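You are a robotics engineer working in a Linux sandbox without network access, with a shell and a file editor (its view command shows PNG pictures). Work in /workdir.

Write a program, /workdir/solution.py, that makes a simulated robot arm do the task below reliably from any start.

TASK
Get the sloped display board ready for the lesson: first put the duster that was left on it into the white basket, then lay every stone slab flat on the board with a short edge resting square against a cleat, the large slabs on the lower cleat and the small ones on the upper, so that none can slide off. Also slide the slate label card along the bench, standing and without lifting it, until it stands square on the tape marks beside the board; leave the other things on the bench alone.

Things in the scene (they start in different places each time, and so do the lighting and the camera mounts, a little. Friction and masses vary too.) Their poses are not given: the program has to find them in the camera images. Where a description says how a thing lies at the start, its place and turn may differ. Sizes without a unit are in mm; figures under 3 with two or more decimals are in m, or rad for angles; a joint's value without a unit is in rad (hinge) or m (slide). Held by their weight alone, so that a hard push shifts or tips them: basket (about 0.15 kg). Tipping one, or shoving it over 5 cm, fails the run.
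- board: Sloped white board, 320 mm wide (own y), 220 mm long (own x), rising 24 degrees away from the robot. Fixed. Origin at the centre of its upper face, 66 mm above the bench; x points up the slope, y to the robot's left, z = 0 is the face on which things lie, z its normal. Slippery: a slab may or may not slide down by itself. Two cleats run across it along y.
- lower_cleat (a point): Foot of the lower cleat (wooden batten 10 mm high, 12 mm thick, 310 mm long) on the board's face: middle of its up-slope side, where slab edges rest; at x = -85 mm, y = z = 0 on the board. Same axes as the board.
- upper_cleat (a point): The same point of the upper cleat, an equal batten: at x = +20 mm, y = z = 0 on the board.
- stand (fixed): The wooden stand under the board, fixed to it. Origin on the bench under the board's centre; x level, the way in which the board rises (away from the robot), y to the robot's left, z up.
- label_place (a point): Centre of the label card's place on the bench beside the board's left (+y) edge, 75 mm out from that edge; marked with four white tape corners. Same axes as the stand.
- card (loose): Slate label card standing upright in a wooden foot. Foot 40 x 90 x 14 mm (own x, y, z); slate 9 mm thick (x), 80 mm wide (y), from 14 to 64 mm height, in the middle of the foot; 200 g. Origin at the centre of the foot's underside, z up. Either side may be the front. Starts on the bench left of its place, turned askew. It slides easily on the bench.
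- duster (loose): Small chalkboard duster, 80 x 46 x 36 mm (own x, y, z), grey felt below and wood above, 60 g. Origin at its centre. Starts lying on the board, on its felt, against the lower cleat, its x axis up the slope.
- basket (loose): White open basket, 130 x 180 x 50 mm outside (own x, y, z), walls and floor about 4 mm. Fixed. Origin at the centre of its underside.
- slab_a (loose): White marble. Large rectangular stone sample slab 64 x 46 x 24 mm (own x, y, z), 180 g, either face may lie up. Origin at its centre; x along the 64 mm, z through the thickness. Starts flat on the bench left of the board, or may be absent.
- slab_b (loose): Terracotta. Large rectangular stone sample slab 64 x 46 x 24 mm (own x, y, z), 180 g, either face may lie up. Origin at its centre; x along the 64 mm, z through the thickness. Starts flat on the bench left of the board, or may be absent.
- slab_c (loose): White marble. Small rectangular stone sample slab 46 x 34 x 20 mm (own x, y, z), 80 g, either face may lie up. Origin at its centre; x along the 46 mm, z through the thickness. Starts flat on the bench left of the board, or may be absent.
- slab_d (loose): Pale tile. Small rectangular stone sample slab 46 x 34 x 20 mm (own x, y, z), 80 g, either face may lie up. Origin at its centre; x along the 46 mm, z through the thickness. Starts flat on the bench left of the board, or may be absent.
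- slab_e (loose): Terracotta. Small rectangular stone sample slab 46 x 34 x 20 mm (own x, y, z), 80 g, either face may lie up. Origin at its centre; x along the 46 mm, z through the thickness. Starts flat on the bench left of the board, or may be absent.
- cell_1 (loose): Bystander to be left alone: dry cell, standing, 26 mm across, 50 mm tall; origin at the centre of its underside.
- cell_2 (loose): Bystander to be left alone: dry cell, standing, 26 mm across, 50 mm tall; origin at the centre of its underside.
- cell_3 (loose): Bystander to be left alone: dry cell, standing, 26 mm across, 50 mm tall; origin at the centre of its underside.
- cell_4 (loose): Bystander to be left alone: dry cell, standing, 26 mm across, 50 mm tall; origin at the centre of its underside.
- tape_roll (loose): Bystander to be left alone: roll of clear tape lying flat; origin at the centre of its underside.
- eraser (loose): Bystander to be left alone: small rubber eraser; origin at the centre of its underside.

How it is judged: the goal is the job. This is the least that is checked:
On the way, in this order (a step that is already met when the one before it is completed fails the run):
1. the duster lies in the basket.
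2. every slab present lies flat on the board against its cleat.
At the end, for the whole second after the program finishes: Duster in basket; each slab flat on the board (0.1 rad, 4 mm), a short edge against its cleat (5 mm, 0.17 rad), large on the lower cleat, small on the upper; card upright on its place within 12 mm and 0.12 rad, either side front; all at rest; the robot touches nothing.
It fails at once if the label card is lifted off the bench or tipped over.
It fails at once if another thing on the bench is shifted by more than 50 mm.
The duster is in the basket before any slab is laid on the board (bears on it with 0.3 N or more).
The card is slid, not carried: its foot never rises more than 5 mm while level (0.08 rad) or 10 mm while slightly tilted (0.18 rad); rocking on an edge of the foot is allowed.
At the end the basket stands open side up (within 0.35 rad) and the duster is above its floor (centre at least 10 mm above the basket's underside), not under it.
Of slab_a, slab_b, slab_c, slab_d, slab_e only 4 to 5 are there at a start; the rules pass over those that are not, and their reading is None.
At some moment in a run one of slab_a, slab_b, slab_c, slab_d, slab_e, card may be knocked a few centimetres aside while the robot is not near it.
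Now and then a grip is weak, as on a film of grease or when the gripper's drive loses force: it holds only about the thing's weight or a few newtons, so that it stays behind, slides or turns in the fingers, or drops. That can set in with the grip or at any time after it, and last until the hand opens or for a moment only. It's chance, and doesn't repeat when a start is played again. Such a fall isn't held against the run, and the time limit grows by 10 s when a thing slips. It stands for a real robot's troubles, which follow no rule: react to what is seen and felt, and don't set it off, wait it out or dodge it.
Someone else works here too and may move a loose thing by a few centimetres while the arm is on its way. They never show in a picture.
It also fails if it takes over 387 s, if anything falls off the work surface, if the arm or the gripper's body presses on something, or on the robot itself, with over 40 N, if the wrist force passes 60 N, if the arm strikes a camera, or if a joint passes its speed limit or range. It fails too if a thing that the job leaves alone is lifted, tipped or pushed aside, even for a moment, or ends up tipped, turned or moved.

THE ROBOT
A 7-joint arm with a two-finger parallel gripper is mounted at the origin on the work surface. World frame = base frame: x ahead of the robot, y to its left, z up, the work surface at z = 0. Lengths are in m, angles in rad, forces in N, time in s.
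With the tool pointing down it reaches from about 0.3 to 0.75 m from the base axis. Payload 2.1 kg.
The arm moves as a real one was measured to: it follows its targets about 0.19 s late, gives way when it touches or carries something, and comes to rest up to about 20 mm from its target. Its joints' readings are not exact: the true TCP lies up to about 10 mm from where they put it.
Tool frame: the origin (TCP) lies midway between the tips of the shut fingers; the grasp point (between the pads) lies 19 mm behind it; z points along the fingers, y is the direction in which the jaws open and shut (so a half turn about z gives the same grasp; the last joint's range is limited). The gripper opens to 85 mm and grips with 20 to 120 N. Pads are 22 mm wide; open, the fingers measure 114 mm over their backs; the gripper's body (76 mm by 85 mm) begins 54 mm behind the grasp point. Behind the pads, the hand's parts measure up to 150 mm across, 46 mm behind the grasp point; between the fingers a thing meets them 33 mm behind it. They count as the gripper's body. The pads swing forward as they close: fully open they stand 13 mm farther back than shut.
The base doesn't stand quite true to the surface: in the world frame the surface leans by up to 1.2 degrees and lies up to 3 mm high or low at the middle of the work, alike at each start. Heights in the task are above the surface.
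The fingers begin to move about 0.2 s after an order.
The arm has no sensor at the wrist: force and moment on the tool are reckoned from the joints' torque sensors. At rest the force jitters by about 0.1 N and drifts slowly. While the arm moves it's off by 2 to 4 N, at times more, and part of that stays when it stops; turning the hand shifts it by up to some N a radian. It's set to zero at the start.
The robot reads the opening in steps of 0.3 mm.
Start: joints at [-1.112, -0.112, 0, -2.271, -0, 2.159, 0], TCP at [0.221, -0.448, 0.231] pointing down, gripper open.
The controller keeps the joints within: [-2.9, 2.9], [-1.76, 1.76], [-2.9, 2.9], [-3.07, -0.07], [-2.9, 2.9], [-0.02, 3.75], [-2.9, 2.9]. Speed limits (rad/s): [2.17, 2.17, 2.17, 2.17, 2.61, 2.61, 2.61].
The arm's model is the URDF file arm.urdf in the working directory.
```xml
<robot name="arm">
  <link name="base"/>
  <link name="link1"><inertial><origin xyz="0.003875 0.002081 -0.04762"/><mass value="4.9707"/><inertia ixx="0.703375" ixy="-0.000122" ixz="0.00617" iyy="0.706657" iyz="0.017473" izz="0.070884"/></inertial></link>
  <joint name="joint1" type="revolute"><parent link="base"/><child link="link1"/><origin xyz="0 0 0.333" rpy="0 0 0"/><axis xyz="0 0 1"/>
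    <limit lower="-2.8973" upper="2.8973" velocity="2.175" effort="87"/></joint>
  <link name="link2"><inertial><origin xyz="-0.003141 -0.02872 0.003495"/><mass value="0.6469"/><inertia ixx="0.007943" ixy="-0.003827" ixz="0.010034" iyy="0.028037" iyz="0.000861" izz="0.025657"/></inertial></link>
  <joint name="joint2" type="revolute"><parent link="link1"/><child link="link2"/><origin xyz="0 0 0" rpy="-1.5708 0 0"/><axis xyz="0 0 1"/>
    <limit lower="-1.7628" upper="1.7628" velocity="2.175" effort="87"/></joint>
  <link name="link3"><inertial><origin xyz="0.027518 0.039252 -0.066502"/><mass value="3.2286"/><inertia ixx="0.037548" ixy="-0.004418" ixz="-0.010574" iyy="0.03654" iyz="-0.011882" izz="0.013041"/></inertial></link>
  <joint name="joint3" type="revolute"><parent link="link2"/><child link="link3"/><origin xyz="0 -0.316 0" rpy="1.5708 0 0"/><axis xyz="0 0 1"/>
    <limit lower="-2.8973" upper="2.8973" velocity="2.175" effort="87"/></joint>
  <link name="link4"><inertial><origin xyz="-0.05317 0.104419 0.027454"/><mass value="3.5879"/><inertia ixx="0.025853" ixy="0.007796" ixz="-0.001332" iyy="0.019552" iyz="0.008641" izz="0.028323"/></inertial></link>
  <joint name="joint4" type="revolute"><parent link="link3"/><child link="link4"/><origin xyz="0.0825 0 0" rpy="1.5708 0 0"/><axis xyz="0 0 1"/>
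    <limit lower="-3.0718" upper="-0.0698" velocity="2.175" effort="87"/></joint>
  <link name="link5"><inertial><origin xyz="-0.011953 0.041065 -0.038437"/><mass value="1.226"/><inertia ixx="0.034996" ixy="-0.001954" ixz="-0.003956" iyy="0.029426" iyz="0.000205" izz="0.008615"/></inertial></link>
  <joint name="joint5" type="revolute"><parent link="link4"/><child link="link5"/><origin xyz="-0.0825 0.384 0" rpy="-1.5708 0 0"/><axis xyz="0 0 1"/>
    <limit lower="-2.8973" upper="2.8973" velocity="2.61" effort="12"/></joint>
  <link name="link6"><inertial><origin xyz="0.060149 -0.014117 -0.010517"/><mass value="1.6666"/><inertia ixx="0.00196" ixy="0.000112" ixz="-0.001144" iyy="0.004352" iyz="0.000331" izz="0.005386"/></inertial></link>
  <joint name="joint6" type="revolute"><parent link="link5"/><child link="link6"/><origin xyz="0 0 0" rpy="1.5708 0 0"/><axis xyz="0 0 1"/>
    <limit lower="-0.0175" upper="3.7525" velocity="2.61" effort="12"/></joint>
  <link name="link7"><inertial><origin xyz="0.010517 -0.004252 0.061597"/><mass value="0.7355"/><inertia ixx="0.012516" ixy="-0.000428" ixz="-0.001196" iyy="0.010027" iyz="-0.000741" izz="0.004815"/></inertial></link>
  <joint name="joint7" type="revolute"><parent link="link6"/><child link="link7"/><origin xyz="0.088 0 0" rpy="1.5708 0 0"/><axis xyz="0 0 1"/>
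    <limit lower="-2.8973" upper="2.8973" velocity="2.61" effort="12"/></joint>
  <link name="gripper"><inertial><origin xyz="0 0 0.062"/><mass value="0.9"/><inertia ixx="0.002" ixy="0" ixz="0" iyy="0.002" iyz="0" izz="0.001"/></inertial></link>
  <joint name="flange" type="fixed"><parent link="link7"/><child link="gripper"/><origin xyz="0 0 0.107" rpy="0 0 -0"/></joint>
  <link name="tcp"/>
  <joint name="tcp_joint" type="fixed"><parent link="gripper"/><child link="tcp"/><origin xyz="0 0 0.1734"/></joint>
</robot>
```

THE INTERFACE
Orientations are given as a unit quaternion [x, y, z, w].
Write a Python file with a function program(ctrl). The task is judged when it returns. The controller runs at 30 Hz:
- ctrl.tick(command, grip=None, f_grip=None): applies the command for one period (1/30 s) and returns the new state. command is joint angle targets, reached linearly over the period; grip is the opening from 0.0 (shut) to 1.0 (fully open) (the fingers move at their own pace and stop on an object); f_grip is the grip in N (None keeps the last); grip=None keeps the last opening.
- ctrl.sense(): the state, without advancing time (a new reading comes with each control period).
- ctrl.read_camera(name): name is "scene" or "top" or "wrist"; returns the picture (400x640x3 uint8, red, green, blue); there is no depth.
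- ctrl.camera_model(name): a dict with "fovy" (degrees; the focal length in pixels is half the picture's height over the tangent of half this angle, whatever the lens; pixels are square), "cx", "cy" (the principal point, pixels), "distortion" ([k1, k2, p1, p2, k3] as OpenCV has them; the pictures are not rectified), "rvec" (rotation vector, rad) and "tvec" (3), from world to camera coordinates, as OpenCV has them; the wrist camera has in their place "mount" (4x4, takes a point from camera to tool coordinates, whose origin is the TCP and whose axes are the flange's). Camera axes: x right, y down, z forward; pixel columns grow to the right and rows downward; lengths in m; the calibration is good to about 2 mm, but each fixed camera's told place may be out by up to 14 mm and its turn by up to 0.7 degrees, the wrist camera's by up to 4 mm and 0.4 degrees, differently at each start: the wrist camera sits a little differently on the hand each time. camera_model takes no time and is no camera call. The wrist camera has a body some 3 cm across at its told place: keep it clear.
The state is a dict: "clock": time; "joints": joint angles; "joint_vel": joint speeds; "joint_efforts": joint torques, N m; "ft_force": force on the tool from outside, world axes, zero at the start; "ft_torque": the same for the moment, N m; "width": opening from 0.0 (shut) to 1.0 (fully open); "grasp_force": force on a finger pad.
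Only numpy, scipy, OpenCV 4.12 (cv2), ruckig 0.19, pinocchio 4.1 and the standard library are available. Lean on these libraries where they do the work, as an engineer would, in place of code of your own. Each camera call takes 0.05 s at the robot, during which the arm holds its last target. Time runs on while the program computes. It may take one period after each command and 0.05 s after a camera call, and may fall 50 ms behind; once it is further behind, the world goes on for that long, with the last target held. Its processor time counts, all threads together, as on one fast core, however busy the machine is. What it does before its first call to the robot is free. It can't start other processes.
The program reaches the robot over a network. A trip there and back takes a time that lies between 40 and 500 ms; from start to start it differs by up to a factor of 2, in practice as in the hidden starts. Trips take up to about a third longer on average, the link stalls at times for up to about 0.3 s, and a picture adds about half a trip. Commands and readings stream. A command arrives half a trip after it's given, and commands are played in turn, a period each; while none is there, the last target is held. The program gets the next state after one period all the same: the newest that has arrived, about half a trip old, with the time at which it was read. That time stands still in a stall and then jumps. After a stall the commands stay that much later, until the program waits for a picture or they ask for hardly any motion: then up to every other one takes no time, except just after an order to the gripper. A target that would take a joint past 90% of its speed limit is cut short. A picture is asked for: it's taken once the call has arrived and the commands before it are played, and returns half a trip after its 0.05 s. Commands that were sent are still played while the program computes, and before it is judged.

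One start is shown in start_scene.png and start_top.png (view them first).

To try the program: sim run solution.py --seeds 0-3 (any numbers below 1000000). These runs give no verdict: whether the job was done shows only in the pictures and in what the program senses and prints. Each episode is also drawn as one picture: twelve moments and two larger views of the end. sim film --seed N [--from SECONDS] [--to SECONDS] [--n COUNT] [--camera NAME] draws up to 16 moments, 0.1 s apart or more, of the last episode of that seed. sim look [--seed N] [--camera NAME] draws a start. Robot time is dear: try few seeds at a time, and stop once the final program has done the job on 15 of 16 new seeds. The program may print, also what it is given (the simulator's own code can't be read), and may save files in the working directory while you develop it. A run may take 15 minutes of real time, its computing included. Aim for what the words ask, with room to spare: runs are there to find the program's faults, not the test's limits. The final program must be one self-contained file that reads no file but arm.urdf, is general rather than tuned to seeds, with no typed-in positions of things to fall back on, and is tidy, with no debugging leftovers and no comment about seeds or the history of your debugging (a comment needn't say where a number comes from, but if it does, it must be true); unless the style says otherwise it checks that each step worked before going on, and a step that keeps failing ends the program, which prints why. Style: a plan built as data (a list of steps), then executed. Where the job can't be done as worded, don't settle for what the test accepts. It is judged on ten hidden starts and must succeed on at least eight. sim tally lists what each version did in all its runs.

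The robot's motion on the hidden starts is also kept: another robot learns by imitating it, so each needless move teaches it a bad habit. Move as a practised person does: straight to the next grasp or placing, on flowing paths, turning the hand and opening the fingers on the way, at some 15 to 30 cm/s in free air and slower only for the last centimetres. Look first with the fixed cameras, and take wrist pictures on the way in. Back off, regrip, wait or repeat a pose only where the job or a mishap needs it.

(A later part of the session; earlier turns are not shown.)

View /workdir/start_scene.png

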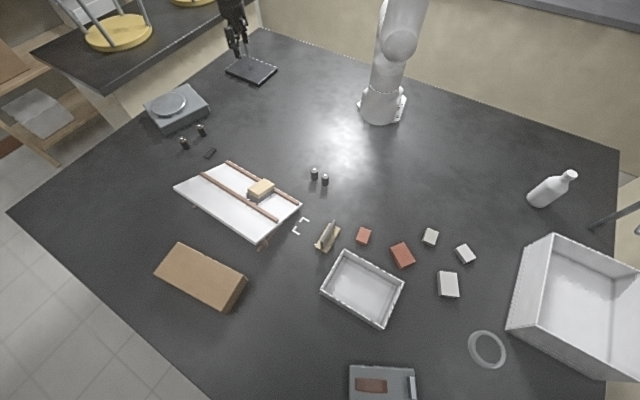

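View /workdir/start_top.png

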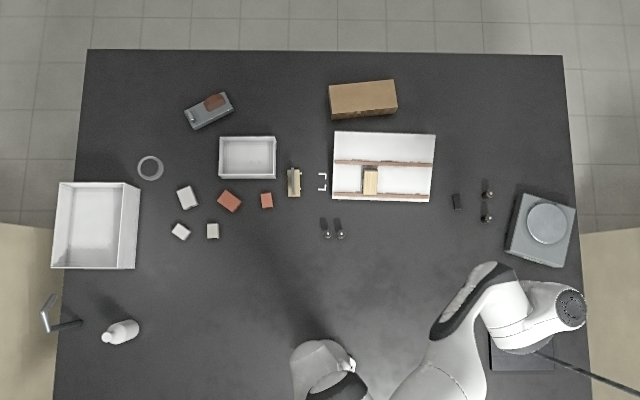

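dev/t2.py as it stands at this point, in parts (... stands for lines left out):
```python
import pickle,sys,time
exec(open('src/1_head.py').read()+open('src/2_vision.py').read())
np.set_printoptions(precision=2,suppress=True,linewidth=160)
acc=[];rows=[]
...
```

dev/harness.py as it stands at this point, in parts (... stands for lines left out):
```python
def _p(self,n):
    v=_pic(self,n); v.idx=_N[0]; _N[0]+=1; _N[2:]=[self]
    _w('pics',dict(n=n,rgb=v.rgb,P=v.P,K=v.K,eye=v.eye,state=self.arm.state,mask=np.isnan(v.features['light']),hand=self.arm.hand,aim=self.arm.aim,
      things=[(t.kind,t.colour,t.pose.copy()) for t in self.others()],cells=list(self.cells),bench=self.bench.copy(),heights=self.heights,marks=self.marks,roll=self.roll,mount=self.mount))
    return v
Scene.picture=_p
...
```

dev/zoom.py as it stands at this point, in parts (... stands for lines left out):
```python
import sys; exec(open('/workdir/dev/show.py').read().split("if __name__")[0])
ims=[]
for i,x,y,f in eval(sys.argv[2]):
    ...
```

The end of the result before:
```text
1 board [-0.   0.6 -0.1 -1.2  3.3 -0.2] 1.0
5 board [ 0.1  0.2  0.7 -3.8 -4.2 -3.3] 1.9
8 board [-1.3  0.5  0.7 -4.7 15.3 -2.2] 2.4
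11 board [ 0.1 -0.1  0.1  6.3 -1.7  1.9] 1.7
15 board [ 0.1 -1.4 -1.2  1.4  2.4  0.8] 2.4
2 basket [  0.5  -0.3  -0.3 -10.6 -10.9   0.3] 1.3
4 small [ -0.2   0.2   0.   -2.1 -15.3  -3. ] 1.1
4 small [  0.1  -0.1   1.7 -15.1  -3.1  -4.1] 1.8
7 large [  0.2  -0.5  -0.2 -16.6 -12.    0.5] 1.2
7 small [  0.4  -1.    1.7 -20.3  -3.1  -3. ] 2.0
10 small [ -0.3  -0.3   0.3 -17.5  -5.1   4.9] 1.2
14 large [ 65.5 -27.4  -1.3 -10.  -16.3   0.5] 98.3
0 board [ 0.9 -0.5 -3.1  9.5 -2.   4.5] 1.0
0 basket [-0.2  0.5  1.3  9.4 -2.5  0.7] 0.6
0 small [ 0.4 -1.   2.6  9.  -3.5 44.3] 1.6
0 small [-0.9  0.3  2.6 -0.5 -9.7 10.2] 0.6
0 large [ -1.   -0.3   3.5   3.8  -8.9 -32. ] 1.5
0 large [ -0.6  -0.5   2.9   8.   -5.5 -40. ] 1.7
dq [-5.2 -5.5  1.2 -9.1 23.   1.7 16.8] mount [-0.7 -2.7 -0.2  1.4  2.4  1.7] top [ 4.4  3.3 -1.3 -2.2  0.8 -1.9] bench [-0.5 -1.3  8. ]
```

```bash
cd /workdir; python3 - <<'E'
p='src/1_head.py'; s=open(p).read()
s=s.replace('''CELL_RADIUS,''','''for _kind in ("large", "small"):                    # a slab that has fallen may stand on an edge
    SIZE[_kind + " on its side"], SIZE[_kind + " on its end"] = SIZE[_kind][[2, 0, 1]], SIZE[_kind][[2, 1, 0]]
CELL_RADIUS,''')
s=s.replace('''def wrap(''','''def pitch_of(T):
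    return pin.rpy.matrixToRpy(T[:3, :3])[1]


def planar(T):
    return np.r_[T[:2, 3], yaw_of(T)]


def upright(x, y, yaw):
    return frame(x, y, yaw=yaw)


def wrap(''')
open(p,'w').write(s)

p='src/2_vision.py'; s=open(p).read()
a=s.index('SHAPES = {'); b=s.index('    ("duster", "wood")')
s=s[:a]+'''SHAPES = {
    **{(kind, colour): block_shape(size, colour, 0.004, 0.004 if kind.startswith("large") else 0.003)
       for (kind, size), colour in product(SIZE.items(), ("pale", "red")) if kind.startswith(("large", "small"))},
    ("marks", "pale"): marks_shape(),
'''+s[b:]
s=s.replace('''    """One undistorted picture with its camera's pose."""

    def __init__(self, image, lens, camera_pose):
        self.K, maps = lens
''','''    """One undistorted picture with its camera's pose; `joints` are the arm's, for the wrist camera."""

    def __init__(self, image, lens, camera_pose, joints=None):
        self.K, maps = lens
        self.camera_pose, self.joints = camera_pose, joints
''')
s=s.replace('''        return pose, share


def make_lens''','''        return pose, share

    def sighting(self, thing, others=()):
        """A thing's pose in the camera's frame, and a weight matrix that tells how well the picture fixes it."""
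        pixels, normals, motion = self.visible_edges(thing.shape, thing.pose, others)
        J = np.einsum("ni,nij->nj", normals, motion)
        covariance = inv(60 * J.T @ J / len(pixels) + np.eye(6)) + np.diag(np.repeat([0.001, 0.003], 3) ** 2)
        return Sighting(thing, self.joints, inv(self.camera_pose) @ thing.pose, np.linalg.cholesky(inv(covariance)).T)


def make_lens''')
s=s.replace('''def box_probes''','''Sighting = namedtuple("Sighting", "thing joints pose weights")


def box_probes''',1).replace('outside_foot")\n\n\nSighting','outside_foot")\nSighting')
s=s.replace('''def find_slabs(view, base, places, freedom):
    """The slabs that lie flat on the dark plane''','''def find_slabs(view, base, places, freedom, kinds=("large", "small")):
    """The slabs that rest on the dark plane''')
s=s.replace('''    for colour in ("pale", "red"):
        likely = standing_out(view, colour, base, places, 0.022, 0.012, 0.05)
        reddish = view.spread("reddish", base, likely, np.array([[0, 0, 0.022]]))[:, 0]
''','''    height = np.mean([SIZE[kind][2] for kind in kinds])
    core = min(SIZE[kind][:2].min() for kind in kinds) / 2 - 0.005
    for colour in ("pale", "red"):
        likely = standing_out(view, colour, base, places, height, core, 0.05)
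        reddish = view.spread("reddish", base, likely, np.array([[0, 0, height]]))[:, 0]
''').replace('''for kind in ("large", "small") if len(likely)''','''for kind in kinds if len(likely)''')
s=s.replace("np.nan_to_num(around, nan=np.nanmedian(centre))","np.nan_to_num(around, nan=0.0 if np.isnan(centre).all() else np.nanmedian(centre))")
s=s.replace('''"""Pose of the roll of tape, a faintly bright ring, or None."""''','''"""Pose of the roll of tape, a faintly bright ring, in a list that is empty if it is not seen."""''')
s=s.replace("return base @ frame(*places[near_best].mean(0)) if scores.max() > 0.7 else None","return [base @ frame(*places[near_best].mean(0))] if scores.max() > 0.7 else []")
open(p,'w').write(s)

p='src/3_arm.py'; s=open(p).read()
s=s.replace('''        self.command = self.q.copy()
''','''        self.command = self.q.copy()
        self.offsets = np.zeros(7)                  # true joint angles less their readings
''')
s=s.replace('''    def hand_at(self, q):
        pin.framesForwardKinematics(self.model, self.data, q)''','''    def hand_at(self, q, offsets=None):
        pin.framesForwardKinematics(self.model, self.data, q + (self.offsets if offsets is None else offsets))''')
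s=s.replace('''        force_before = np.array(self.state["ft_force"])
''','''        force_before, resisted = np.array(self.state["ft_force"]), 0
''').replace('''            if np.linalg.norm(self.state["ft_force"] - force_before) > FORCE_LIMIT:
''','''            resisted = resisted + 1 if np.linalg.norm(self.state["ft_force"] - force_before) > FORCE_LIMIT else 0
            if resisted > 2:
''').replace("FORCE_LIMIT = 25.0","FORCE_LIMIT = 22.0")
open(p,'w').write(s)
E
cat > src/4_scene.py <<'E'
# ---------------------------------------------------------------- calibration

class Calibration:
    """Kalman filter over the errors of the joint readings, of both cameras' poses and of the bench's plane,
    together with the places (x, y, yaw) of the things that both cameras get to see."""

    JOINTS, MOUNT, TOP, BENCH = slice(0, 7), slice(7, 13), slice(13, 19), slice(19, 22)
    UNKNOWN_PLACE = np.diag([0.05, 0.05, 0.5]) ** 2

    def __init__(self, arm, told_mount, told_top):
        self.arm, self.told_mount, self.told_top = arm, told_mount, told_top
        self.x, self.index = np.zeros(22), {}
        self.covariance = np.diag(np.repeat([0.007, 0.015, 0.002, 0.004, 0.007, 0.006, 0.002, 0.011],
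                                            [4, 3, 3, 3, 3, 3, 1, 2]) ** 2)

    def mount(self, x):
        return self.told_mount @ pin.exp6(x[self.MOUNT]).homogeneous

    def camera(self, x, joints):
        if joints is None:
            return self.told_top @ pin.exp6(x[self.TOP]).homogeneous
        return self.arm.hand_at(joints, x[self.JOINTS]) @ self.mount(x)

    def bench(self, x):
        height, pitch, roll = x[self.BENCH]
        return frame(0.5, 0, height, 0, pitch, roll) @ frame(-0.5)

    def pose(self, x, thing):
        return self.bench(x) @ upright(*x[self.index[thing]])

    def update(self, residual, gate):
        """Take in a measurement, given as a function with unit noise, unless it is too unlikely."""
        r = residual(self.x)
        H = np.array([(residual(self.x + 1e-5 * step) - r) / 1e-5 for step in np.eye(len(self.x))]).T
        precision = inv(H @ self.covariance @ H.T + np.eye(len(r)))
        if r @ precision @ r > gate:
            return False
        gain = self.covariance @ H.T @ precision
        self.x = self.x - gain @ r
        self.covariance = self.covariance - gain @ H @ self.covariance
        return True

    def forget_place(self, sighting):
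        if sighting.thing not in self.index:
            self.index[sighting.thing] = slice(len(self.x), len(self.x) + 3)
            self.x, self.covariance = np.pad(self.x, (0, 3)), np.pad(self.covariance, (0, 3))
        i = self.index[sighting.thing]
        self.x[i] = planar(inv(self.bench(self.x)) @ self.camera(self.x, sighting.joints) @ sighting.pose)
        self.covariance[i], self.covariance[:, i] = 0, 0
        self.covariance[i, i] = self.UNKNOWN_PLACE

    def add(self, sighting):
        """Take in a sighting of a thing on the bench; a loose one may have been moved since the last."""
        def residual(x):
            error = inv(self.camera(x, sighting.joints) @ sighting.pose) @ self.pose(x, sighting.thing)
            return sighting.weights @ pin.log6(turned_towards(error, 0)).vector

        fixed = sighting.thing.kind == "board"
        if sighting.thing in self.index and (self.update(residual, 60 if fixed else 16) or fixed):
            return
        self.forget_place(sighting)
        self.update(residual, 16)

    def add_gripped(self, point):
        """Take in a point, in the wrist camera's frame, that lies midway between the fingers."""
        self.update(lambda x: apply(self.mount(x), point)[1:2] / 0.0007, 12)


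# ---------------------------------------------------------------- what is where

class Scene:
    """The things' poses, kept up to date from the pictures."""

    def __init__(self, ctrl, arm):
        self.ctrl, self.arm = ctrl, arm
        top, wrist = ctrl.camera_model("top"), ctrl.camera_model("wrist")
        self.lenses = {"top": make_lens(top), "wrist": make_lens(wrist)}
        told_top = inv(pin.SE3(pin.exp3(np.ravel(top["rvec"])), np.ravel(top["tvec"])).homogeneous)
        self.calibration = Calibration(arm, FLIP @ np.asarray(wrist["mount"]), told_top)
        self.sightings, self.gripped = [], []       # not yet taken into the calibration
        self.bench = np.eye(4)
        self.board, self.basket = Thing("board", "pale", np.eye(4)), Thing("basket", "pale", np.eye(4))
        self.duster, self.card = Thing("duster", "wood", np.eye(4)), Thing("card", "wood", np.eye(4))
        self.marks = None                           # in the stand's frame
        self.slabs, self.cells, self.rolls = [], [], []
        self.board_measured = False

    @property
    def face(self):
        return self.board.pose @ FACE

    @property
    def basket_floor(self):
        return raised(self.basket.pose, 0.004)

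    @property
    def place(self):
        if self.marks is None:
            raise Impossible("the tape marks are hidden")
        return self.board.pose @ self.marks

    def picture(self, name):
        arm, before = self.arm, self.arm.state["clock"]
        image = self.ctrl.read_camera(name)
        arm.state = self.ctrl.sense()
        arm.trip += 0.3 * (np.clip((arm.state["clock"] - before - 0.05) / 1.4, 0.05, 0.7) - arm.trip)
        joints = np.array(arm.state["joints"]) if name == "wrist" else None
        view = View(image, self.lenses[name], self.calibration.camera(self.calibration.x, joints), joints)
        return view.without(arm.gripper_hulls() if name == "wrist" else arm.body_hulls())

    def bench_only(self, view):
        return view.without([corners(T, size + 0.004) for T, size in self.board.boxes[:1] + self.basket.boxes])

    def recalibrate(self):
        """Take in the sightings so far, and carry the change over to all poses."""
        filter_ = self.calibration
        old_top, old_bench, old_board = filter_.camera(filter_.x, None), self.bench, self.board.pose
        while self.sightings:
            filter_.add(self.sightings.pop(0))
        while self.gripped:
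            filter_.add_gripped(self.gripped.pop(0))
        self.arm.offsets, self.bench = filter_.x[filter_.JOINTS], filter_.bench(filter_.x)
        top = inv(self.bench) @ filter_.camera(filter_.x, None)

        def carried_over(pose):
            foot = old_bench @ upright(*planar(inv(old_bench) @ pose))
            moved = top @ inv(old_top) @ foot
            ray = moved[:3, 3] - top[:3, 3]
            x, y, _ = moved[:3, 3] - ray * moved[2, 3] / ray[2]
            return self.bench @ upright(x, y, yaw_of(moved)) @ inv(foot) @ pose

        board = filter_.pose(filter_.x, self.board)
        for thing in self.others(self.board):
            thing.pose = board @ inv(old_board) @ thing.pose if self.on_board(thing) else carried_over(thing.pose)
        self.cells, self.rolls = ([carried_over(pose) for pose in poses] for poses in (self.cells, self.rolls))
        self.board.pose = board

    # -- places and relations

    def level(self, pose):
        """x, y and yaw of a pose on the bench's plane."""
        return planar(inv(self.bench) @ pose)

    def on_bench(self, pose):
        return self.bench @ upright(*self.level(pose))

    def around(self, pose, radius, step):
        """Places on the bench's plane near a pose."""
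        offsets = grid(span(radius, step), span(radius, step))
        return self.level(pose)[:2] + offsets[np.linalg.norm(offsets, axis=1) < radius]

    def clear_of(self, places, things, margin):
        points = apply(self.bench, flat(places))
        return places[np.min([thing.distance(points) for thing in things], 0) > margin]

    def on_board(self, thing):
        return self.board.distance(thing.pose[:3, 3]) < 0 and (inv(self.face) @ thing.pose)[2, 3] > -0.012

    def in_basket(self, thing):
        return self.basket.distance(thing.pose[:3, 3]) < -0.005

    def is_seated(self, slab):
        local = inv(self.face) @ slab.pose
        return (abs(local[0, 3] - slab.size[0] / 2 - CLEAT_X[slab.kind]) < 0.0035 and abs(local[1, 3]) < 0.14
                and abs(wrap(yaw_of(local))) < 0.09 and abs(local[2, 3]) < 0.004 and local[2, 2] > np.cos(0.09))

    def others(self, *things):
        return [t for t in (self.board, self.basket, self.duster, self.card, *self.slabs) if t not in things]

    def boxes_but(self, *things):
        """The solid boxes that may hide a part of the given things."""
        return [box for thing in self.others(self.basket, *things) for box in thing.boxes]

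    def rims(self, *ignored):
        """Points along the upper outlines of everything but the ignored things."""
        points = [apply(cell, circle(CELL_RADIUS, CELL_HEIGHT, 20)) for cell in self.cells]
        points += [apply(roll, circle(ROLL_RADIUS, ROLL_HEIGHT, 60)) for roll in self.rolls]
        for thing in self.others(*ignored):
            points += [apply(T, rectangle(size, size[2] / 2)[0]) for T, size in thing.boxes]
        return np.vstack(points)

    # -- finding things

    def survey(self):
        """Find everything in one picture from above."""
        def within_reach(step):
            places = grid(np.arange(0.15, 0.8, step), np.arange(-0.7, 0.7, step))
            return places[np.abs(np.linalg.norm(places, axis=1) - 0.54) < 0.26]

        view, board = self.picture("top"), self.board
        places = within_reach(0.008)
        upper_part = view.spread("pale", self.bench, places, apply(FACE, [[0.06, 0, 0]]))[:, 0]
        self.locate(view, board, self.bench, places[upper_part > np.nanmedian(upper_part) + 0.3], span(0.35, 0.07))
        places = standing_out(view, "pale", self.bench, self.clear_of(places, [board], 0.04), 0.03, 0.04, 0.14)
        self.locate(view, self.basket, self.bench, places, span(1.5, 0.1))
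        self.duster.pose = self.face
        self.find_duster(view)

        bench_view = self.bench_only(view)
        beside_board = grid(span(0.1, 0.001), [SIZE["board"][1] / 2 + 0.075])
        pose, score = bench_view.best(SHAPES["marks", "pale"], board.pose, beside_board, [0.0])
        self.marks = inv(board.pose) @ pose if score > 0.05 else None
        places = within_reach(0.004)
        places = places[apply(inv(board.pose), flat(places))[:, 1] > 0]
        self.slabs = find_slabs(bench_view, self.bench, places, LYING)
        self.locate(bench_view, self.card, self.bench, wooden(bench_view, self.bench, places), HALF_TURN)
        self.rolls = find_roll(bench_view, self.bench, within_reach(0.005))
        self.update_cells(view)
        self.sightings += [view.sighting(thing) for thing in self.others(self.duster)]

    def locate(self, view, thing, base, places, yaws, freedom=LYING):
        """Search for a thing at the places on the plane `base` and fit its pose."""
        pose, score = view.best(thing.shape, base, places, yaws)
        pose, share = view.fit(thing.shape, pose, freedom, 0.007, 0.08, self.boxes_but(thing, self.board))
        if score < 0.45 or score + share < 1.05:
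            raise NotSeen(f"the {thing.kind} is not in sight")
        thing.pose = pose

    def update_board(self, view, hidden_by=()):
        """Refit the board in a wrist picture, and move what lies on it along."""
        board, pose = self.board, self.board.pose
        lying = [thing for thing in self.others(board) if self.on_board(thing)]
        view = view.without([corners(T, size + 0.002) for T, size in hidden_by])
        searches = [(BOARD_CLOSE_UP, 0.012, 0.002)]
        if not self.board_measured:
            searches.insert(0, (board.shape, 0.04, 0.005))
        for shape, radius, step in searches:
            places = grid(span(radius, step), span(radius, step))
            pose, score = max((view.best(shape, raised(pose, z), places, span(0.05, 0.025) * (not self.board_measured)
                                         if not self.board_measured else [0.0]) for z in span(radius / 2, 1.5 * step)),
                              key=lambda result: result[1])
        pose, share = view.fit(board.shape, pose, STEADY if self.board_measured else NEARLY_LEVEL, 0.002, 0.015,
                               [box for thing in lying for box in thing.boxes])
        if score < 0.5 or share < 0.6:
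            return
        for thing in lying:
            thing.pose = pose @ inv(board.pose) @ thing.pose
        board.pose, self.board_measured = pose, True
        self.sightings.append(view.sighting(board))

    def refind(self, view, thing, radius):
        """Find the basket or the card again, near where it was."""
        if thing is self.card:
            view = self.bench_only(view)
            places, yaws = wooden(view, self.bench, self.around(thing.pose, radius, 0.004)), HALF_TURN
        else:
            places, yaws = self.around(thing.pose, radius, 0.006), span(0.3, 0.1)
        self.locate(view, thing, self.bench, places, self.level(thing.pose)[2] + yaws, LYING_HEIGHT_FREE)

    def update_neighbours(self, view, pose, radius):
        """Refresh whatever is near a pose, apart from the slabs, if it is well in sight."""
        for thing in (self.basket, self.card):
            if 0 < thing.distance(pose[:3, 3]) < radius and view.share_in_sight(thing.shape, thing.pose) > 0.65:
                with suppress(NotSeen):
                    self.refind(view, thing, 0.05)
        for i, roll in enumerate(self.rolls):
            if gap(roll, pose) < radius:
                self.rolls[i] = (find_roll(view, self.bench, self.around(roll, 0.03, 0.002)) + [roll])[0]
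        self.update_cells(view)

    def update_cells(self, view):
        """Look for dry cells where they would be in the way: around the board's lower left corner."""
        places = self.around(self.board.pose @ frame(-0.1, 0.2), 0.25, 0.0015)
        seen = find_cells(self.bench_only(view), self.bench, places, 0.0008 if view.joints is None else 0.002)
        seen = [cell for cell in seen if all(t.distance(cell[:3, 3]) > 0.004 for t in self.others(self.duster))]
        self.cells = seen + [cell for cell in self.cells if all(gap(cell, new) > 0.022 for new in seen)]

    def update_slabs_near(self, view, thing, radius):
        """Refresh the slabs on the bench around a thing; returns those that were seen."""
        places = self.around(thing.pose, radius, 0.004)
        found = find_slabs(self.bench_only(view), self.bench, places, LYING_HEIGHT_FREE)
        pairs = [(gap(slab.pose, new.pose), i, j)
                 for (i, slab), (j, new) in product(enumerate(self.slabs), enumerate(found))
                 if (slab.kind, slab.colour) == (new.kind, new.colour) and (slab is thing or not self.on_board(slab))]
        seen, used = [], set()
        for _, i, j in sorted(pairs):
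            if self.slabs[i] not in seen and j not in used:
                self.slabs[i].pose = found[j].pose
                seen.append(self.slabs[i])
                used.add(j)
        return seen

    def confirm(self, view, slab):
        """Whether a slab shows lying on the board near its known pose, which is then refined."""
        guess = self.face @ upright(*planar(inv(self.face) @ slab.pose))
        pose, share = view.fit(slab.shape, guess, LYING_HEIGHT_NEAR, 0.005, 0.08, self.boxes_but(slab))
        if share < 0.5 or not looks_like_stone(view, Thing(slab.kind, slab.colour, pose)):
            return False
        slab.pose = pose
        return True

    def find_on_white(self, view, slab, base, size, radius):
        """Search for a slab on the board or in the basket, where it may also lean on something."""
        places = grid(span(size[0] / 2 - 0.01, 0.002), span(size[1] / 2 - 0.01, 0.002))
        points = apply(base, flat(places))
        keep = np.isfinite(view.values("light", points)) & (np.linalg.norm((points - slab.pose[:3, 3])[:, :2], axis=1) < radius)
        for other in self.others(slab, self.board, self.basket):
            keep &= other.distance(points) > 0.01
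        if not keep.any():
            return False
        places = places[keep]
        scores, yaws = view.search_edges(slab.size, base, places, np.radians(np.arange(-90, 90, 7.5)))
        fits = []
        for i in strongest(places, scores, 0.15, 0.008)[:5]:
            pose, share = view.fit(slab.shape, base @ upright(*places[i], yaws[i]), FREE, 0.003, 0.06,
                                   self.boxes_but(slab))
            if looks_like_stone(view, Thing(slab.kind, slab.colour, pose)):
                fits.append((share + scores[i], pose))
        quality, pose = max(fits, key=lambda fit: fit[0], default=(0, None))
        if quality > 0.9:
            slab.pose = pose
        return quality > 0.9

    def find_slab(self, view, slab, radius):
        """Search for a slab within a radius of where it is thought to be, on whatever lies there."""
        searches = [lambda: slab in self.update_slabs_near(view, slab, radius + 0.05),
                    lambda: self.find_on_white(view, slab, self.face, self.board.size, radius),
                    lambda: self.find_on_white(view, slab, self.basket_floor, self.basket.size, radius)]
        first = 1 if self.on_board(slab) else 2 if self.in_basket(slab) else 0
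        if not any(search() for search in searches[first:] + searches[:first]):
            raise NotSeen("the slab is not in sight")

    def find_standing(self, view, slab, radius):
        """The slab as it stands on an edge on the bench, or None."""
        places = self.clear_of(self.around(slab.pose, radius, 0.003), self.others(slab), 0.004)
        found = [new for stance in (" on its side", " on its end")
                 for new in find_slabs(self.bench_only(view), self.bench, places, LYING_HEIGHT_FREE, [slab.kind + stance])
                 if new.colour == slab.colour]
        return max(found, key=lambda new: view.fit(new.shape, new.pose, LYING_HEIGHT_FREE)[1], default=None)

    def find_duster(self, view):
        """Search for the duster on the board, in the basket and on the bench."""
        duster, found = self.duster, []
        on_bench = self.clear_of(self.around(duster.pose, 0.25, 0.005), self.others(duster), 0.015)
        for base, places in ((self.face, grid(span(0.1, 0.005), span(0.15, 0.005))),
                             (self.basket_floor, grid(span(0.045, 0.005), span(0.07, 0.005))),
                             (self.bench, on_bench[np.linalg.norm(on_bench, axis=1) < 0.76])):
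            core = circle(0.014, duster.size[2], 6)
            places = places[(view.spread("warm", base, places, core).min(1) > 0.13)
                            & (view.spread("reddish", base, places, core).mean(1) < 0.2)]
            pose, score = view.best(duster.shape, base, places, HALF_TURN)
            found.append((score + view.fit(duster.shape, pose, LYING, 0.007)[1] * (score > 0.4), base, places))
        _, base, places = max(found, key=lambda item: item[0])
        self.locate(view, duster, base, places, HALF_TURN)

    def duster_shows_in_basket(self, view):
        """Whether the picture shows enough of the duster's wood inside the basket's walls."""
        step = 0.004
        inside = apply(self.basket.pose, grid(span(0.06, step), span(0.085, step), [0.038]))
        return np.sum(view.values("warm", inside) > 0.13) * step ** 2 > 0.25 * np.prod(self.duster.size[:2])

    def measure_held(self, view, thing, held):
        """The thing's pose in the hand as the picture shows it; a weak grip lets it slide or turn."""
        hand, pivot = self.arm.hand, frame(z=0.008)
        pose, share = view.fit(thing.shape, hand @ held, IN_FINGERS, 0.005, 0.0)
        if share < 0.55:
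            guesses = [hand @ pivot @ frame(pitch=pitch) @ inv(pivot) @ raised(held, -sunk)
                       for pitch, sunk in product(span(0.45, 0.15), (0, 0.005))]
            pose, share = max((view.fit(thing.shape, guess, IN_FINGERS, 0.008, 0.0) for guess in guesses),
                              key=lambda fit: fit[1])
            if share < 0.85:
                return held
        if share > 0.8:
            self.gripped.append(apply(inv(view.camera_pose) @ pose, [0, 0, thing.size[2]]))
        return centred(inv(hand) @ pose)

    def update_marks(self, view):
        """Refine the card's place from the tape marks, if enough of them show."""
        shape = SHAPES["marks", "pale"]
        view = self.bench_only(view).without([corners(T, size + 0.003) for T, size in self.card.boxes])
        if view.share_in_sight(shape, self.place) > 0.4:
            pose, _ = view.best(shape, self.place, grid(span(0.01, 0.002), span(0.01, 0.002)), [0.0])
            pose, share = view.fit(shape, pose, STEADY, 0.003, 0.02)
            if share > 0.6:
                self.marks = inv(self.board.pose) @ pose


def centred(held):
    """A pose in the hand as the jaws leave it: midway between them and square to them."""
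    held = turned_towards(held, 0)
    return frame(held[0, 3], 0, held[2, 3], pitch=pitch_of(held))


def finger_room(hand, opening, points):
    """Least level distance between the points and the open gripper; negative where they collide."""
    x, y, z = apply(inv(hand), points).T
    z = z - tip_setback(opening)
    inner = np.where(z < 0.045, opening / 2, 0)
    outer = opening / 2 + np.interp(z, (0, 0.035, 0.065), (0.011, 0.015, 0.036))
    half_x = np.interp(z, (0.035, 0.045, 0.07), (0.011, 0.02, 0.04))
    level = box_distance(x, np.abs(y) - (inner + outer) / 2, half_x, (outer - inner) / 2)
    return np.maximum(level, -z - 0.003).min(initial=1.0)


E
python3 - <<'E'
p='/workdir/src/4_scene.py'; s=open(p).read()
a=s.index('        searches = [(BOARD_CLOSE_UP'); b=s.index('        pose, share = view.fit(board.shape, pose, STEADY')
s=s[:a]+'''        if self.board_measured:
            searches = [(BOARD_CLOSE_UP, 0.012, 0.002, [0.0])]
        else:
            searches = [(board.shape, 0.04, 0.005, span(0.04, 0.04)), (BOARD_CLOSE_UP, 0.008, 0.002, span(0.03, 0.015))]
        for shape, radius, step, yaws in searches:
            places = grid(span(radius, step), span(radius, step))
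            pose, score = max((view.best(shape, raised(pose, z), places, yaws) for z in span(3 * step, 1.5 * step)),
                              key=lambda result: result[1])
'''+s[b:]
open(p,'w').write(s)
p='/workdir/src/2_vision.py'; s=open(p).read()
s=s.replace('LYING_HEIGHT_FREE = ','LYING_HEIGHT_NEAR = np.array([0.02, 0.02, 0.001, 1e-5, 1e-5, 0.3])\nLYING_HEIGHT_FREE = ')
open(p,'w').write(s)
p='/workdir/src/1_head.py'; s=open(p).read()
s=s.replace('''class Dropped(StepFailed):
    def __init__''','''class NotSeen(StepFailed):
    """A thing is not where it was looked for."""


class Dropped(StepFailed):
    """The load was lost with the hand at the given pose."""

    def __init__''').replace("Poses are 4x4 matrices in the frame given by the arm's joint readings.","Poses are 4x4 matrices in the world frame.")
open(p,'w').write(s)

p='/workdir/src/5_steps.py'; s=open(p).read()
s=s[:s.index('# ---------------------------------------------------------------- the steps')]
s+='''# ---------------------------------------------------------------- the steps

LEAN = np.radians(12)       # things are taken with the hand leaning by half the board's slope
REACH = 0.745               # of the flange, from the base's axis
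HOVER = 0.085
TIP_HEIGHT = {"large": 0.008, "small": 0.007, "duster": 0.015}
WEIGHT = {"large": 1.8, "small": 0.8, "duster": 0.6}
SLOTS = {"large": (-0.05, 0.05), "small": (-0.085, 0.0, 0.085)}
BASKET_SHIFT_LIMIT = 0.045
CARD_OFFSET_LIMIT = 0.0105

Grasp = namedtuple("Grasp", "hand width opening room")


def within_reach(hand):
    return np.linalg.norm(apply(hand, [0, 0, 0.28])[:2]) < REACH


class Job:
    """The steps of the job. Each one checks its own result and raises StepFailed if it did not work."""

    def __init__(self, ctrl, model):
        self.arm = Arm(ctrl, model)
        self.scene = Scene(ctrl, self.arm)
        self.carried, self.held = None, None        # the thing being carried, and its pose in the hand
        self.last_opening = MAX_OPENING
        self.basket_shifted = 0.0
        self.card_placed = False

    # -- moving and gripping

    def travel(self, goal, opening=None):
        """Rise as far as the things on the way demand, and cross to the goal."""
        here, rims = self.arm.aim, self.scene.rims(self.carried)
        distances = np.linalg.norm(rims[:, None, :2] - np.linspace(here[:2, 3], goal[:2, 3], 30), axis=2)
        hang = 0.0 if self.carried is None else 0.005 + TIP_HEIGHT[self.carried.kind]
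        height = rims[distances.min(1) < 0.07, 2].max(initial=0.045) + hang + 0.025
        far = gap(here, goal) > 0.08
        rise = (max(height, min(goal[2, 3], here[2, 3] + 0.06)) if far else min(height, goal[2, 3])) - here[2, 3]
        legs, blend = [], 0.0
        if rise > 0.005:
            close_by = rims[distances[:, 0] < 0.065, 2].max(initial=0.0) + hang - here[2, 3]
            legs.append(Leg(raised(here, rise)))
            blend = rise - min(max(close_by - 0.025, 0.006), rise)
        if far and goal[2, 3] < height:
            legs += [Leg(raised(goal, height - goal[2, 3]), FAST, blend), Leg(goal, APPROACH, 0.07)]
        else:
            legs.append(Leg(goal, FAST, blend))
        self.arm.move(*legs, regrip=opening)

    def best_grasp(self, hands, width, *ignored):
        """Of the (hand pose, penalty) pairs, and the openings, the one that leaves the fingers most room."""
        rims = self.scene.rims(*ignored)
        rims = rims[np.linalg.norm(rims[:, :2] - hands[0][0][:2, 3], axis=1) < 0.25]
        options = []
        for (hand, penalty), margin in product(hands, (0.012, 0.009, 0.006)):
            opening = min(width + 2 * margin, MAX_OPENING)
            room = min(finger_room(hand, opening, rims), margin)
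            options.append((room - penalty, Grasp(hand, width, opening, room)))
        return max(options, key=lambda option: option[0])[1]

    def grasp_for(self, thing, *ignored):
        """A grasp across the short side of a slab or the duster, as near to its middle as there is room."""
        pose, width = turned_towards(thing.pose, yaw_of(self.scene.board.pose)), thing.size[1]
        lean = next((lean for lean in LEAN * np.array([1, 0.67, 0.33]) if within_reach(pose @ frame(pitch=lean))), 0)
        hands = [(pose @ frame(along, 0, TIP_HEIGHT[thing.kind] - tip_setback(width), pitch=lean), 0.7 * abs(along))
                 for along in (0, -0.005, 0.005, -0.009, 0.009)]
        return self.best_grasp(hands, width, thing, *ignored)

    def approach(self, choose_grasp, look, height=HOVER):
        """Come to a stop above a grasp and measure it; follow the thing if it has been moved far."""
        grasp = choose_grasp()
        for _ in range(3):
            self.travel(raised(grasp.hand, height), grasp.opening)
            look(self.scene.picture("wrist"))
            expected, grasp = grasp, choose_grasp()
            if gap(expected.hand, grasp.hand) < 0.035 and np.cos(yaw_of(expected.hand) - yaw_of(grasp.hand)) > 0.9:
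                break
        return grasp

    def take(self, grasp):
        """Go down on a grasp and grip."""
        arm = self.arm
        arm.grip, self.last_opening = grasp.opening / MAX_OPENING, grasp.opening
        above = min(arm.aim[2, 3] - grasp.hand[2, 3], 0.06 if gap(arm.aim, grasp.hand) > 0.015 else 0.04)
        arm.move(Leg(raised(grasp.hand, above), APPROACH), Leg(grasp.hand, 0.1, 0.025))
        arm.close(grasp.width)

    def pick_up(self, thing, grasp):
        self.take(grasp)
        self.arm.weight = WEIGHT[thing.kind]
        self.carried, self.held = thing, centred(inv(self.arm.hand) @ thing.pose)
        self.scene.recalibrate()

    def let_go(self):
        self.arm.release(self.last_opening)
        self.carried = None

    # -- the duster

    def stow_duster(self, duster):
        arm, scene = self.arm, self.scene

        def look(view):
            scene.update_board(view)
            if not scene.board_measured:
                raise StepFailed("the wrist camera does not see the board")
            scene.find_duster(view)
            scene.update_cells(view)

        def over_floor():
            floor = turned_towards(scene.basket_floor, yaw_of(scene.board.pose))
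            hands = [floor @ frame(z=0.003 + 0.04 * np.sin(tilt), pitch=-tilt) @ inv(self.held)
                     for tilt in np.linspace(0, 0.3, 7)]
            return next(filter(within_reach, hands), hands[-1])

        if self.carried is not duster:
            if scene.in_basket(duster):
                return
            self.pick_up(duster, self.approach(lambda: self.grasp_for(duster), look, 0.11))
        self.travel(raised(over_floor(), HOVER))
        view = scene.picture("wrist")
        self.held = scene.measure_held(view, duster, self.held)
        duster.pose = arm.hand @ self.held
        view = view.without([corners(*box) for box in duster.boxes])
        scene.refind(view, scene.basket, 0.06)
        scene.sightings.append(view.sighting(scene.basket))
        hand = over_floor()
        arm.move(Leg(raised(hand, 0.055), APPROACH), Leg(raised(hand, 0.015), APPROACH, 0.02), Leg(hand, 0.06, 0.015))
        duster.pose = hand @ self.held
        self.let_go()
        if not scene.duster_shows_in_basket(scene.picture("wrist")):
            raise NotSeen("the duster is not in the basket")

    # -- the slabs

    def slab_order(self):
        """The slabs still to be laid: each time the nearest one that the fingers can get at."""
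        left, order = [slab for slab in self.scene.slabs if not self.scene.is_seated(slab)], []
        while left:
            order.append(max(left, key=lambda slab: min(self.grasp_for(slab, *order).room, 0.0119)
                             - 0.001 * gap(slab.pose, self.scene.basket.pose)))
            left.remove(order[-1])
        return order

    def free_slot(self, slab):
        """Where along its cleat the slab goes: the farthest regular slot that is free, or else the widest gap."""
        scene, x = self.scene, CLEAT_X[slab.kind] + slab.size[0] / 2
        rest = [other for other in scene.slabs if other is not slab and scene.on_board(other)]

        def room(y):
            outline = apply(scene.face @ frame(x, y), rectangle(slab.size)[0])
            return min([0.03] + [other.distance(outline).min() for other in rest])

        return max((*SLOTS[slab.kind], *span(0.125, 0.005)), key=room)

    def lay_slab(self, slab):
        arm, scene = self.arm, self.scene

        def look(view):
            if scene.on_board(slab):
                scene.update_board(view)
            scene.find_slab(view, slab, 0.07)
            if not scene.on_board(slab) and not scene.in_basket(slab):
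                scene.sightings.append(view.sighting(slab))
                scene.update_neighbours(view, slab.pose, 0.11)

        def at(up_slope, above):
            return scene.face @ frame(CLEAT_X[slab.kind] + slab.size[0] / 2 + up_slope, y, above) @ inv(self.held)

        if self.carried is not slab:
            grasp = self.approach(lambda: self.grasp_for(slab), look)
            if scene.is_seated(slab):
                return
            if grasp.room < 0.001:
                self.move_into_the_open(slab)
                grasp = self.approach(lambda: self.grasp_for(slab), look)
            self.pick_up(slab, grasp)
        y = self.free_slot(slab)
        self.travel(at(0.013, 0.055))
        view = scene.picture("wrist")
        self.held = scene.measure_held(view, slab, self.held)
        scene.update_board(view, slab.shape.at(arm.hand @ self.held))
        self.check_board(view, slab)
        y = self.free_slot(slab)
        down_slope, inward = -scene.face[:3, 0], -scene.face[:3, 2]
        arm.move(Leg(at(0.012, 0.012 if gap(arm.aim, at(0.013, 0.055)) < 0.02 else 0.035), APPROACH),
                 Leg(at(0.01, -0.002), GENTLE, 0.008, 3.5 * inward),
                 Leg(at(-0.006, -0.002), GENTLE, 0.003, 3.5 * inward + 4.5 * down_slope))
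        arm.settle()
        slab.pose, self.last_opening = arm.hand @ self.held, slab.size[1] + 0.02
        print('  seated', np.round((inv(at(0, 0)@self.held) @ slab.pose)[:3, 3] * 1e3, 1), np.round(pin.rpy.matrixToRpy((inv(scene.face)@slab.pose)[:3,:3]),3))  #DBG
        self.let_go()
        ok = scene.confirm(scene.picture("wrist"), slab)
        print('  seen  ', ok, np.round((inv(at(0, 0)@self.held) @ slab.pose)[:3, 3] * 1e3, 1), np.round(pin.rpy.matrixToRpy((inv(scene.face)@slab.pose)[:3,:3]),3))  #DBG
        if not (ok and scene.is_seated(slab)):
            raise StepFailed("the slab does not show against its cleat")

    def check_board(self, view, carried):
        """Note where the slabs that were laid before are now, as far as the picture shows them."""
        scene = self.scene
        for slab in scene.slabs:
            if slab is not carried and scene.on_board(slab) and view.share_in_sight(slab.shape, slab.pose) > 0.9 \\
                    and not scene.confirm(view, slab):
                scene.find_on_white(view, slab, scene.face, scene.board.size, 0.06)

    def move_into_the_open(self, slab):
        """Take a hemmed-in slab by its ends and set it down where the fingers can get at its sides."""
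        arm, scene, length = self.arm, self.scene, slab.size[0]
        across = turned_towards(slab.pose @ frame(yaw=np.pi / 2), yaw_of(arm.aim))
        grasp = self.best_grasp([(across @ frame(z=TIP_HEIGHT[slab.kind] - tip_setback(length)), 0)], length, slab)
        if grasp.room <= self.grasp_for(slab).room:
            return
        places = scene.around(slab.pose, 0.25, 0.01)
        places = scene.clear_of(places[np.abs(np.linalg.norm(places, axis=1) - 0.52) < 0.13], scene.others(slab), 0.03)
        room = np.linalg.norm(places[:, None] - apply(inv(scene.bench), scene.rims(slab))[:, :2], axis=2).min(1)
        spot = places[(np.minimum(room, 0.075) - 0.1 * np.linalg.norm(places - scene.level(slab.pose)[:2], axis=1)).argmax()]
        self.travel(raised(grasp.hand, HOVER), grasp.opening)
        self.take(grasp)
        self.carried, self.held = slab, inv(arm.hand) @ slab.pose
        goal = scene.bench @ upright(*spot, scene.level(slab.pose)[2])
        try:
            self.travel(raised(goal @ inv(self.held), 0.03))
            arm.move(Leg(goal @ inv(self.held), 0.06))
        finally:
            self.carried = None
        slab.pose = goal
        self.let_go()

    def tip_over(self, slab, standing):
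        """Lay down a slab that stands on an edge: tilt it past its balance, towards free bench, and let go."""
        arm, scene = self.arm, self.scene
        thickness, width, height = standing.size
        rims = scene.rims(slab)

        def fallen(pose):
            return pose @ frame(thickness / 2 + height / 2, yaw=np.pi / 2 if width > height else 0)

        pose = max((standing.pose, standing.pose @ frame(yaw=np.pi)), key=lambda pose: np.cos(yaw_of(pose)) * 1e-3
                   + min(Thing(slab.kind, slab.colour, fallen(pose)).distance(rims).min(), 0.03))
        hand = turned_towards(pose @ frame(z=height - 0.018 - tip_setback(width), pitch=-0.35), yaw_of(arm.aim))
        grasp = self.best_grasp([(hand, 0)], width, slab)
        self.travel(raised(hand, 0.06), grasp.opening)
        self.take(grasp)
        edge = pose @ frame(thickness / 2)
        arm.move(*[Leg(raised(edge @ frame(pitch=angle) @ inv(edge) @ hand, 0.003), 0.1, 0.03) for angle in (0.4, 0.8)])
        slab.pose = fallen(pose)
        self.let_go()

    # -- sliding along the bench

    def slide(self, path, held, speed, press):
        """Slide what is gripped along a path of (x, y, yaw), pressing it lightly on the bench."""
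        arm = self.arm
        along = np.r_[0, np.cumsum(path_length(path))]
        rows = np.array([np.interp(progress(along[-1], speed) * along[-1], along, column) for column in path.T]).T
        hands = [self.scene.bench @ upright(*row) @ inv(held) for row in rows]
        drag = 1.5 * np.tanh(np.gradient(rows[:, :2], DT, axis=0) / 0.02)
        pushes = np.c_[drag, np.full(len(rows), -press)]
        # Start from the arm's present aim and push, and fade into the path.
        fade = np.clip(1 - np.arange(len(rows)) / min(12, len(rows) - 1), 0, 1)
        lead = pin.log6(inv(hands[0]) @ arm.aim).vector
        arm.follow([hand @ pin.exp6(lead * weight).homogeneous for hand, weight in zip(hands, fade)],
                   pushes + np.outer(fade ** 2, arm.push - pushes[0]))

    def obstacles(self, centre, radius, *ignored):
        points = apply(inv(self.scene.bench), self.scene.rims(*ignored))
        return points[np.linalg.norm(points[:, :2] - centre[:2], axis=1) < radius]

    def pinch_for(self, thing, spots, thickness, heights):
        """The best grasp on an upright sheet; the spots are (pose at its foot with x along it, penalty)."""
        hands = []
        for (spot, penalty), half_turn, height in product(spots, (0, np.pi), heights):
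            hand = thing.pose @ spot @ frame(z=height, yaw=half_turn)
            turn = wrap(yaw_of(hand) - np.arctan2(hand[1, 3], hand[0, 3]), 2 * np.pi)
            if abs(turn) < 2.4 and within_reach(hand):
                hands.append((hand, penalty + 0.4 * height + 0.001 * abs(wrap(yaw_of(hand) - 0.6, 2 * np.pi))))
        if not hands:
            raise StepFailed(f"the {thing.kind} is out of reach")
        return self.best_grasp(hands, thickness, thing)

    def basket_shift(self):
        """The shortest shift that takes the basket off the tape marks, or None if it is not on them."""
        scene, basket = self.scene, self.scene.basket
        field = apply(inv(scene.bench) @ scene.place, grid(span(0.02, 0.005), span(0.045, 0.005), [0]))
        start = scene.level(basket.pose)
        if footprint_room(basket.size, start, field) > 0.001:
            return None
        obstacles = self.obstacles(start, 0.17, basket, scene.duster)
        moves = flat(grid(span(0.046, 0.002), span(0.046, 0.002)))
        moves = moves[np.linalg.norm(moves, axis=1) <= max(BASKET_SHIFT_LIMIT - self.basket_shifted, 0)]
        room = min(0.005, footprint_room(basket.size, start, obstacles) - 0.001)
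        moves = moves[footprint_room(basket.size, start + moves, obstacles) > room]
        freed = footprint_room(basket.size, start + moves, field)
        if freed.max() < 0.001 - CARD_OFFSET_LIMIT:
            raise Impossible("the basket covers the tape marks, and it may not be moved far enough to free them")
        shift = moves[(np.linalg.norm(moves, axis=1) + 5 * np.maximum(0.008 - freed, 0)).argmin()]
        return shift if np.linalg.norm(shift) > 0.003 else None

    def clear_marks(self, basket):
        """If the basket stands on the tape marks, slide it off them by its wall."""
        arm, scene = self.arm, self.scene
        if self.basket_shift() is None:
            return
        x, y = basket.size[:2] / 2 - 0.002
        walls = [frame(side * x, along, yaw=np.pi / 2) for side in (-1, 1) for along in (-0.05, 0.05)]
        walls += [frame(0, side * y) for side in (-1, 1)]
        walls = [(wall, 0.02 * gap(basket.pose @ wall, scene.place)) for wall in walls]

        def look(view):
            scene.update_board(view)
            scene.refind(view, basket, 0.05)

        grasp = self.approach(lambda: self.pinch_for(basket, walls, 0.004, (0.032,)), look)
        shift = self.basket_shift()
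        if shift is None:
            return
        self.take(grasp)
        held, start = inv(arm.hand) @ scene.on_bench(basket.pose), scene.level(basket.pose)
        self.basket_shifted += np.linalg.norm(shift)
        self.slide(np.linspace(start, start + shift, 20), held, 0.06, 2.0)
        arm.settle()
        moved = scene.on_bench(arm.hand @ held) @ inv(basket.pose)
        basket.pose, scene.duster.pose = moved @ basket.pose, moved @ scene.duster.pose
        self.let_go()
        print(f"The basket stood on the tape marks; slid it {np.linalg.norm(shift) * 1e3:.0f} mm aside.")

    def card_goal(self):
        """The pose (x, y, yaw) nearest to the card's place in which it touches nothing."""
        scene, card = self.scene, self.scene.card
        place = scene.level(scene.place)
        moves = grid(span(0.011, 0.001), span(0.011, 0.001), span(0.06, 0.03))
        moves = moves[np.linalg.norm(moves[:, :2], axis=1) < CARD_OFFSET_LIMIT]
        room = footprint_room(card.size, place + moves, self.obstacles(place, 0.075, card))
        if room.max() < 0.001 or scene.basket.distance(scene.place[:3, 3]) < 0:
            raise Impossible("something that has to stay where it is stands on the tape marks")
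        cost = np.linalg.norm(moves * [1, 1, 0.1], axis=1) + 3 * np.maximum(0.004 - room, 0) + (room < 0.001)
        return place + moves[cost.argmin()]

    def card_on_goal(self):
        error = self.scene.level(self.scene.card.pose) - self.card_goal()
        return np.linalg.norm(error[:2]) < 0.006 and abs(wrap(error[2])) < 0.06

    def slide_card(self, card):
        arm, scene = self.arm, self.scene
        spots = [(frame(y=along, yaw=np.pi / 2), 0.4 * abs(along)) for along in (0, -0.015, 0.015)]

        def look(view):
            scene.refind(view, card, 0.07)
            scene.sightings.append(view.sighting(card))
            scene.update_neighbours(view, scene.place, 0.2)

        def route():
            start = scene.level(arm.hand @ held)
            return slide_path(card.size, start, self.card_goal(), self.obstacles(start, 0.6, card),
                              start[2] + arm.q[6] + np.array([-2.6, 2.6]))

        self.card_goal()
        grasp = self.approach(lambda: self.pinch_for(card, spots, SIZE["slate"][0], (0.034, 0.042, 0.05)), look, 0.075)
        self.card_goal()
        self.take(grasp)
        held = inv(arm.hand) @ scene.on_bench(card.pose)
        held = frame(held[0, 3], 0, held[2, 3], np.sign(yaw_of(held)) * np.pi / 2)
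        try:
            path = route()
            left = np.cumsum(path_length(path)[::-1])[::-1]
            if left[0] > 0.05:
                self.slide(path[:np.argmax(left < 0.025)], held, SLIDING, 5.0)
                view = scene.picture("wrist")
                pose, share = view.fit(card.shape, arm.hand @ held, LYING_HEIGHT_FREE, 0.012, 0.03)
                if share < 0.4:
                    raise StepFailed("the card has slipped in the fingers")
                card.pose, held = pose, inv(arm.hand) @ scene.on_bench(pose)
                scene.update_marks(view)
                scene.update_cells(view)
                path = route()
            self.slide(path, held, 0.06, 5.0)
            arm.settle()
        finally:
            card.pose = scene.on_bench(arm.hand @ held)
            self.let_go()
        print('  card', np.round((inv(scene.place) @ card.pose)[:3, 3] * 1e3, 1), wrap(yaw_of(inv(scene.place) @ card.pose)))  #DBG

    # -- checking, and mishaps

    def inspect(self, board):
        """Withdraw to where the wrist camera sees the board and the card's place, and note how things lie."""
        scene = self.scene
        self.travel(board.pose @ frame(0.02, 0.08, 0.23), MAX_OPENING)
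        view = scene.picture("wrist")
        scene.update_board(view)
        missing = []
        for slab in scene.slabs:
            try:
                if not scene.confirm(view, slab):
                    scene.find_slab(view, slab, 0.1)
            except NotSeen:
                missing.append(slab)
            print(slab not in missing, scene.is_seated(slab), np.round((inv(scene.face)@slab.pose)[:3,3]*1e3-[CLEAT_X[slab.kind]*1e3+slab.size[0]*500,0,0],1), round(wrap(yaw_of(inv(scene.face)@slab.pose)),2))  #DBG
        try:
            scene.refind(view, scene.card, 0.08)
            scene.update_marks(view)
        except NotSeen:
            missing.append(scene.card)
        print('  card', np.round((inv(scene.place) @ scene.card.pose)[:3, 3] * 1e3, 1), wrap(yaw_of(inv(scene.place) @ scene.card.pose)))  #DBG
        for thing in missing:
            self.search_for(thing)
        self.card_placed = self.card_on_goal()

    def search_for(self, thing):
        """Look for a lost thing: from high above where it was, then with the top camera and the arm aside."""
        scene, yaw = self.scene, yaw_of(self.scene.board.pose)
        spot = thing.pose[:2, 3] + [0.03, 0]
        lookout = frame(*spot * np.clip(np.linalg.norm(spot), 0.38, 0.7) / np.linalg.norm(spot), 0.21, yaw)
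        aside = frame(0.2, -0.36, 0.3, -0.8)
        for camera, hand, radius in (("wrist", lookout, 0.2), ("top", aside, 0.35)):
            self.travel(hand, MAX_OPENING)
            view = scene.picture(camera)
            with suppress(NotSeen):
                if thing is scene.duster:
                    return scene.find_duster(view)
                if thing in scene.slabs:
                    return scene.find_slab(view, thing, radius)
                return scene.refind(view, thing, radius)
            standing = scene.find_standing(view, thing, radius) if thing in scene.slabs else None
            if standing is not None:
                return self.tip_over(thing, standing)
        raise NotSeen(f"the {thing.kind} cannot be found")

    def recover(self, thing, failure):
        """Get ready to try a step again."""
        if isinstance(failure, Dropped) and thing in (self.scene.duster, *self.scene.slabs):
            self.let_go()
            if gap(failure.hand, thing.pose) > 0.03:
                thing.pose = frame(*failure.hand[:2, 3])
                self.search_for(thing)
        elif self.carried is None:
            if self.arm.grip == 0:
                self.let_go()
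            if isinstance(failure, NotSeen):
                self.search_for(thing)


# ---------------------------------------------------------------- the plan

Step = namedtuple("Step", "title action thing")
TRIES, ROUNDS = 5, 4


def make_plan(job):
    """The steps that are still to be done, ending with a check of the whole; empty if all is done."""
    scene, plan = job.scene, []
    if not scene.in_basket(scene.duster):
        plan.append(Step("put the duster into the basket", job.stow_duster, scene.duster))
    plan += [Step(f"lay a {slab.kind} {slab.colour} slab", job.lay_slab, slab) for slab in job.slab_order()]
    if not job.card_placed:
        plan += [Step("see that the tape marks are free", job.clear_marks, scene.basket),
                 Step("slide the card onto the marks", job.slide_card, scene.card)]
    return plan + [Step("check the board and the card", job.inspect, scene.board)] if plan else []


def execute(job, step):
    failure = None
    for _ in range(TRIES):
        try:
            if failure is not None:
                job.recover(step.thing, failure)
            job.scene.recalibrate()
            return step.action(step.thing)
        except StepFailed as error:
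            print(f"Trying to {step.title}: {error}.")
            failure = error
    raise Impossible(f"could not {step.title} in {TRIES} tries")


def program(ctrl):
    job = Job(ctrl, pin.buildModelFromUrdf("arm.urdf"))
    try:
        execute(job, Step("find the things", lambda _: job.scene.survey(), None))
        for _ in range(ROUNDS):
            plan = make_plan(job)
            if not plan:
                break
            for step in plan:
                execute(job, step)
        print("Stopped: things keep ending up out of place." if make_plan(job) else "The board is ready.")
    except Impossible as reason:
        print(f"Stopped: {reason}.")
        if job.carried is None:
            job.arm.move(Leg(raised(job.arm.aim, max(0.2 - job.arm.aim[2, 3], 0))))
'''
open(p,'w').write(s)

p='/workdir/src/4_scene.py'; s=open(p).read()
s=s.replace('''        filter_ = self.calibration
''','''        if not self.sightings and not self.gripped:
            return
        filter_ = self.calibration
''')
open(p,'w').write(s)
p='/workdir/dev/harness.py'; s=open(p).read()
s=s.replace("heights=self.heights,marks=self.marks,roll=self.roll,mount=self.mount","marks=self.marks,rolls=list(self.rolls),x=self.calibration.x.copy(),joints=v.joints")
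open(p,'w').write(s)
p='/workdir/dev/show.py'; s=open(p).read()
s=s.replace(" L['heights']=L['pics'][-1]['heights'];","").replace("print('heights',np.array(L['heights']).T*1e3)","print('calib',L['pics'][-1]['x'][:22]*1e3)").replace("(I[1],I[0])),Tc)","(I[1],I[0])),Tc,p.get('joints'))")
open(p,'w').write(s)
E
dev/run.sh 0; python3 dev/show.py 0
```

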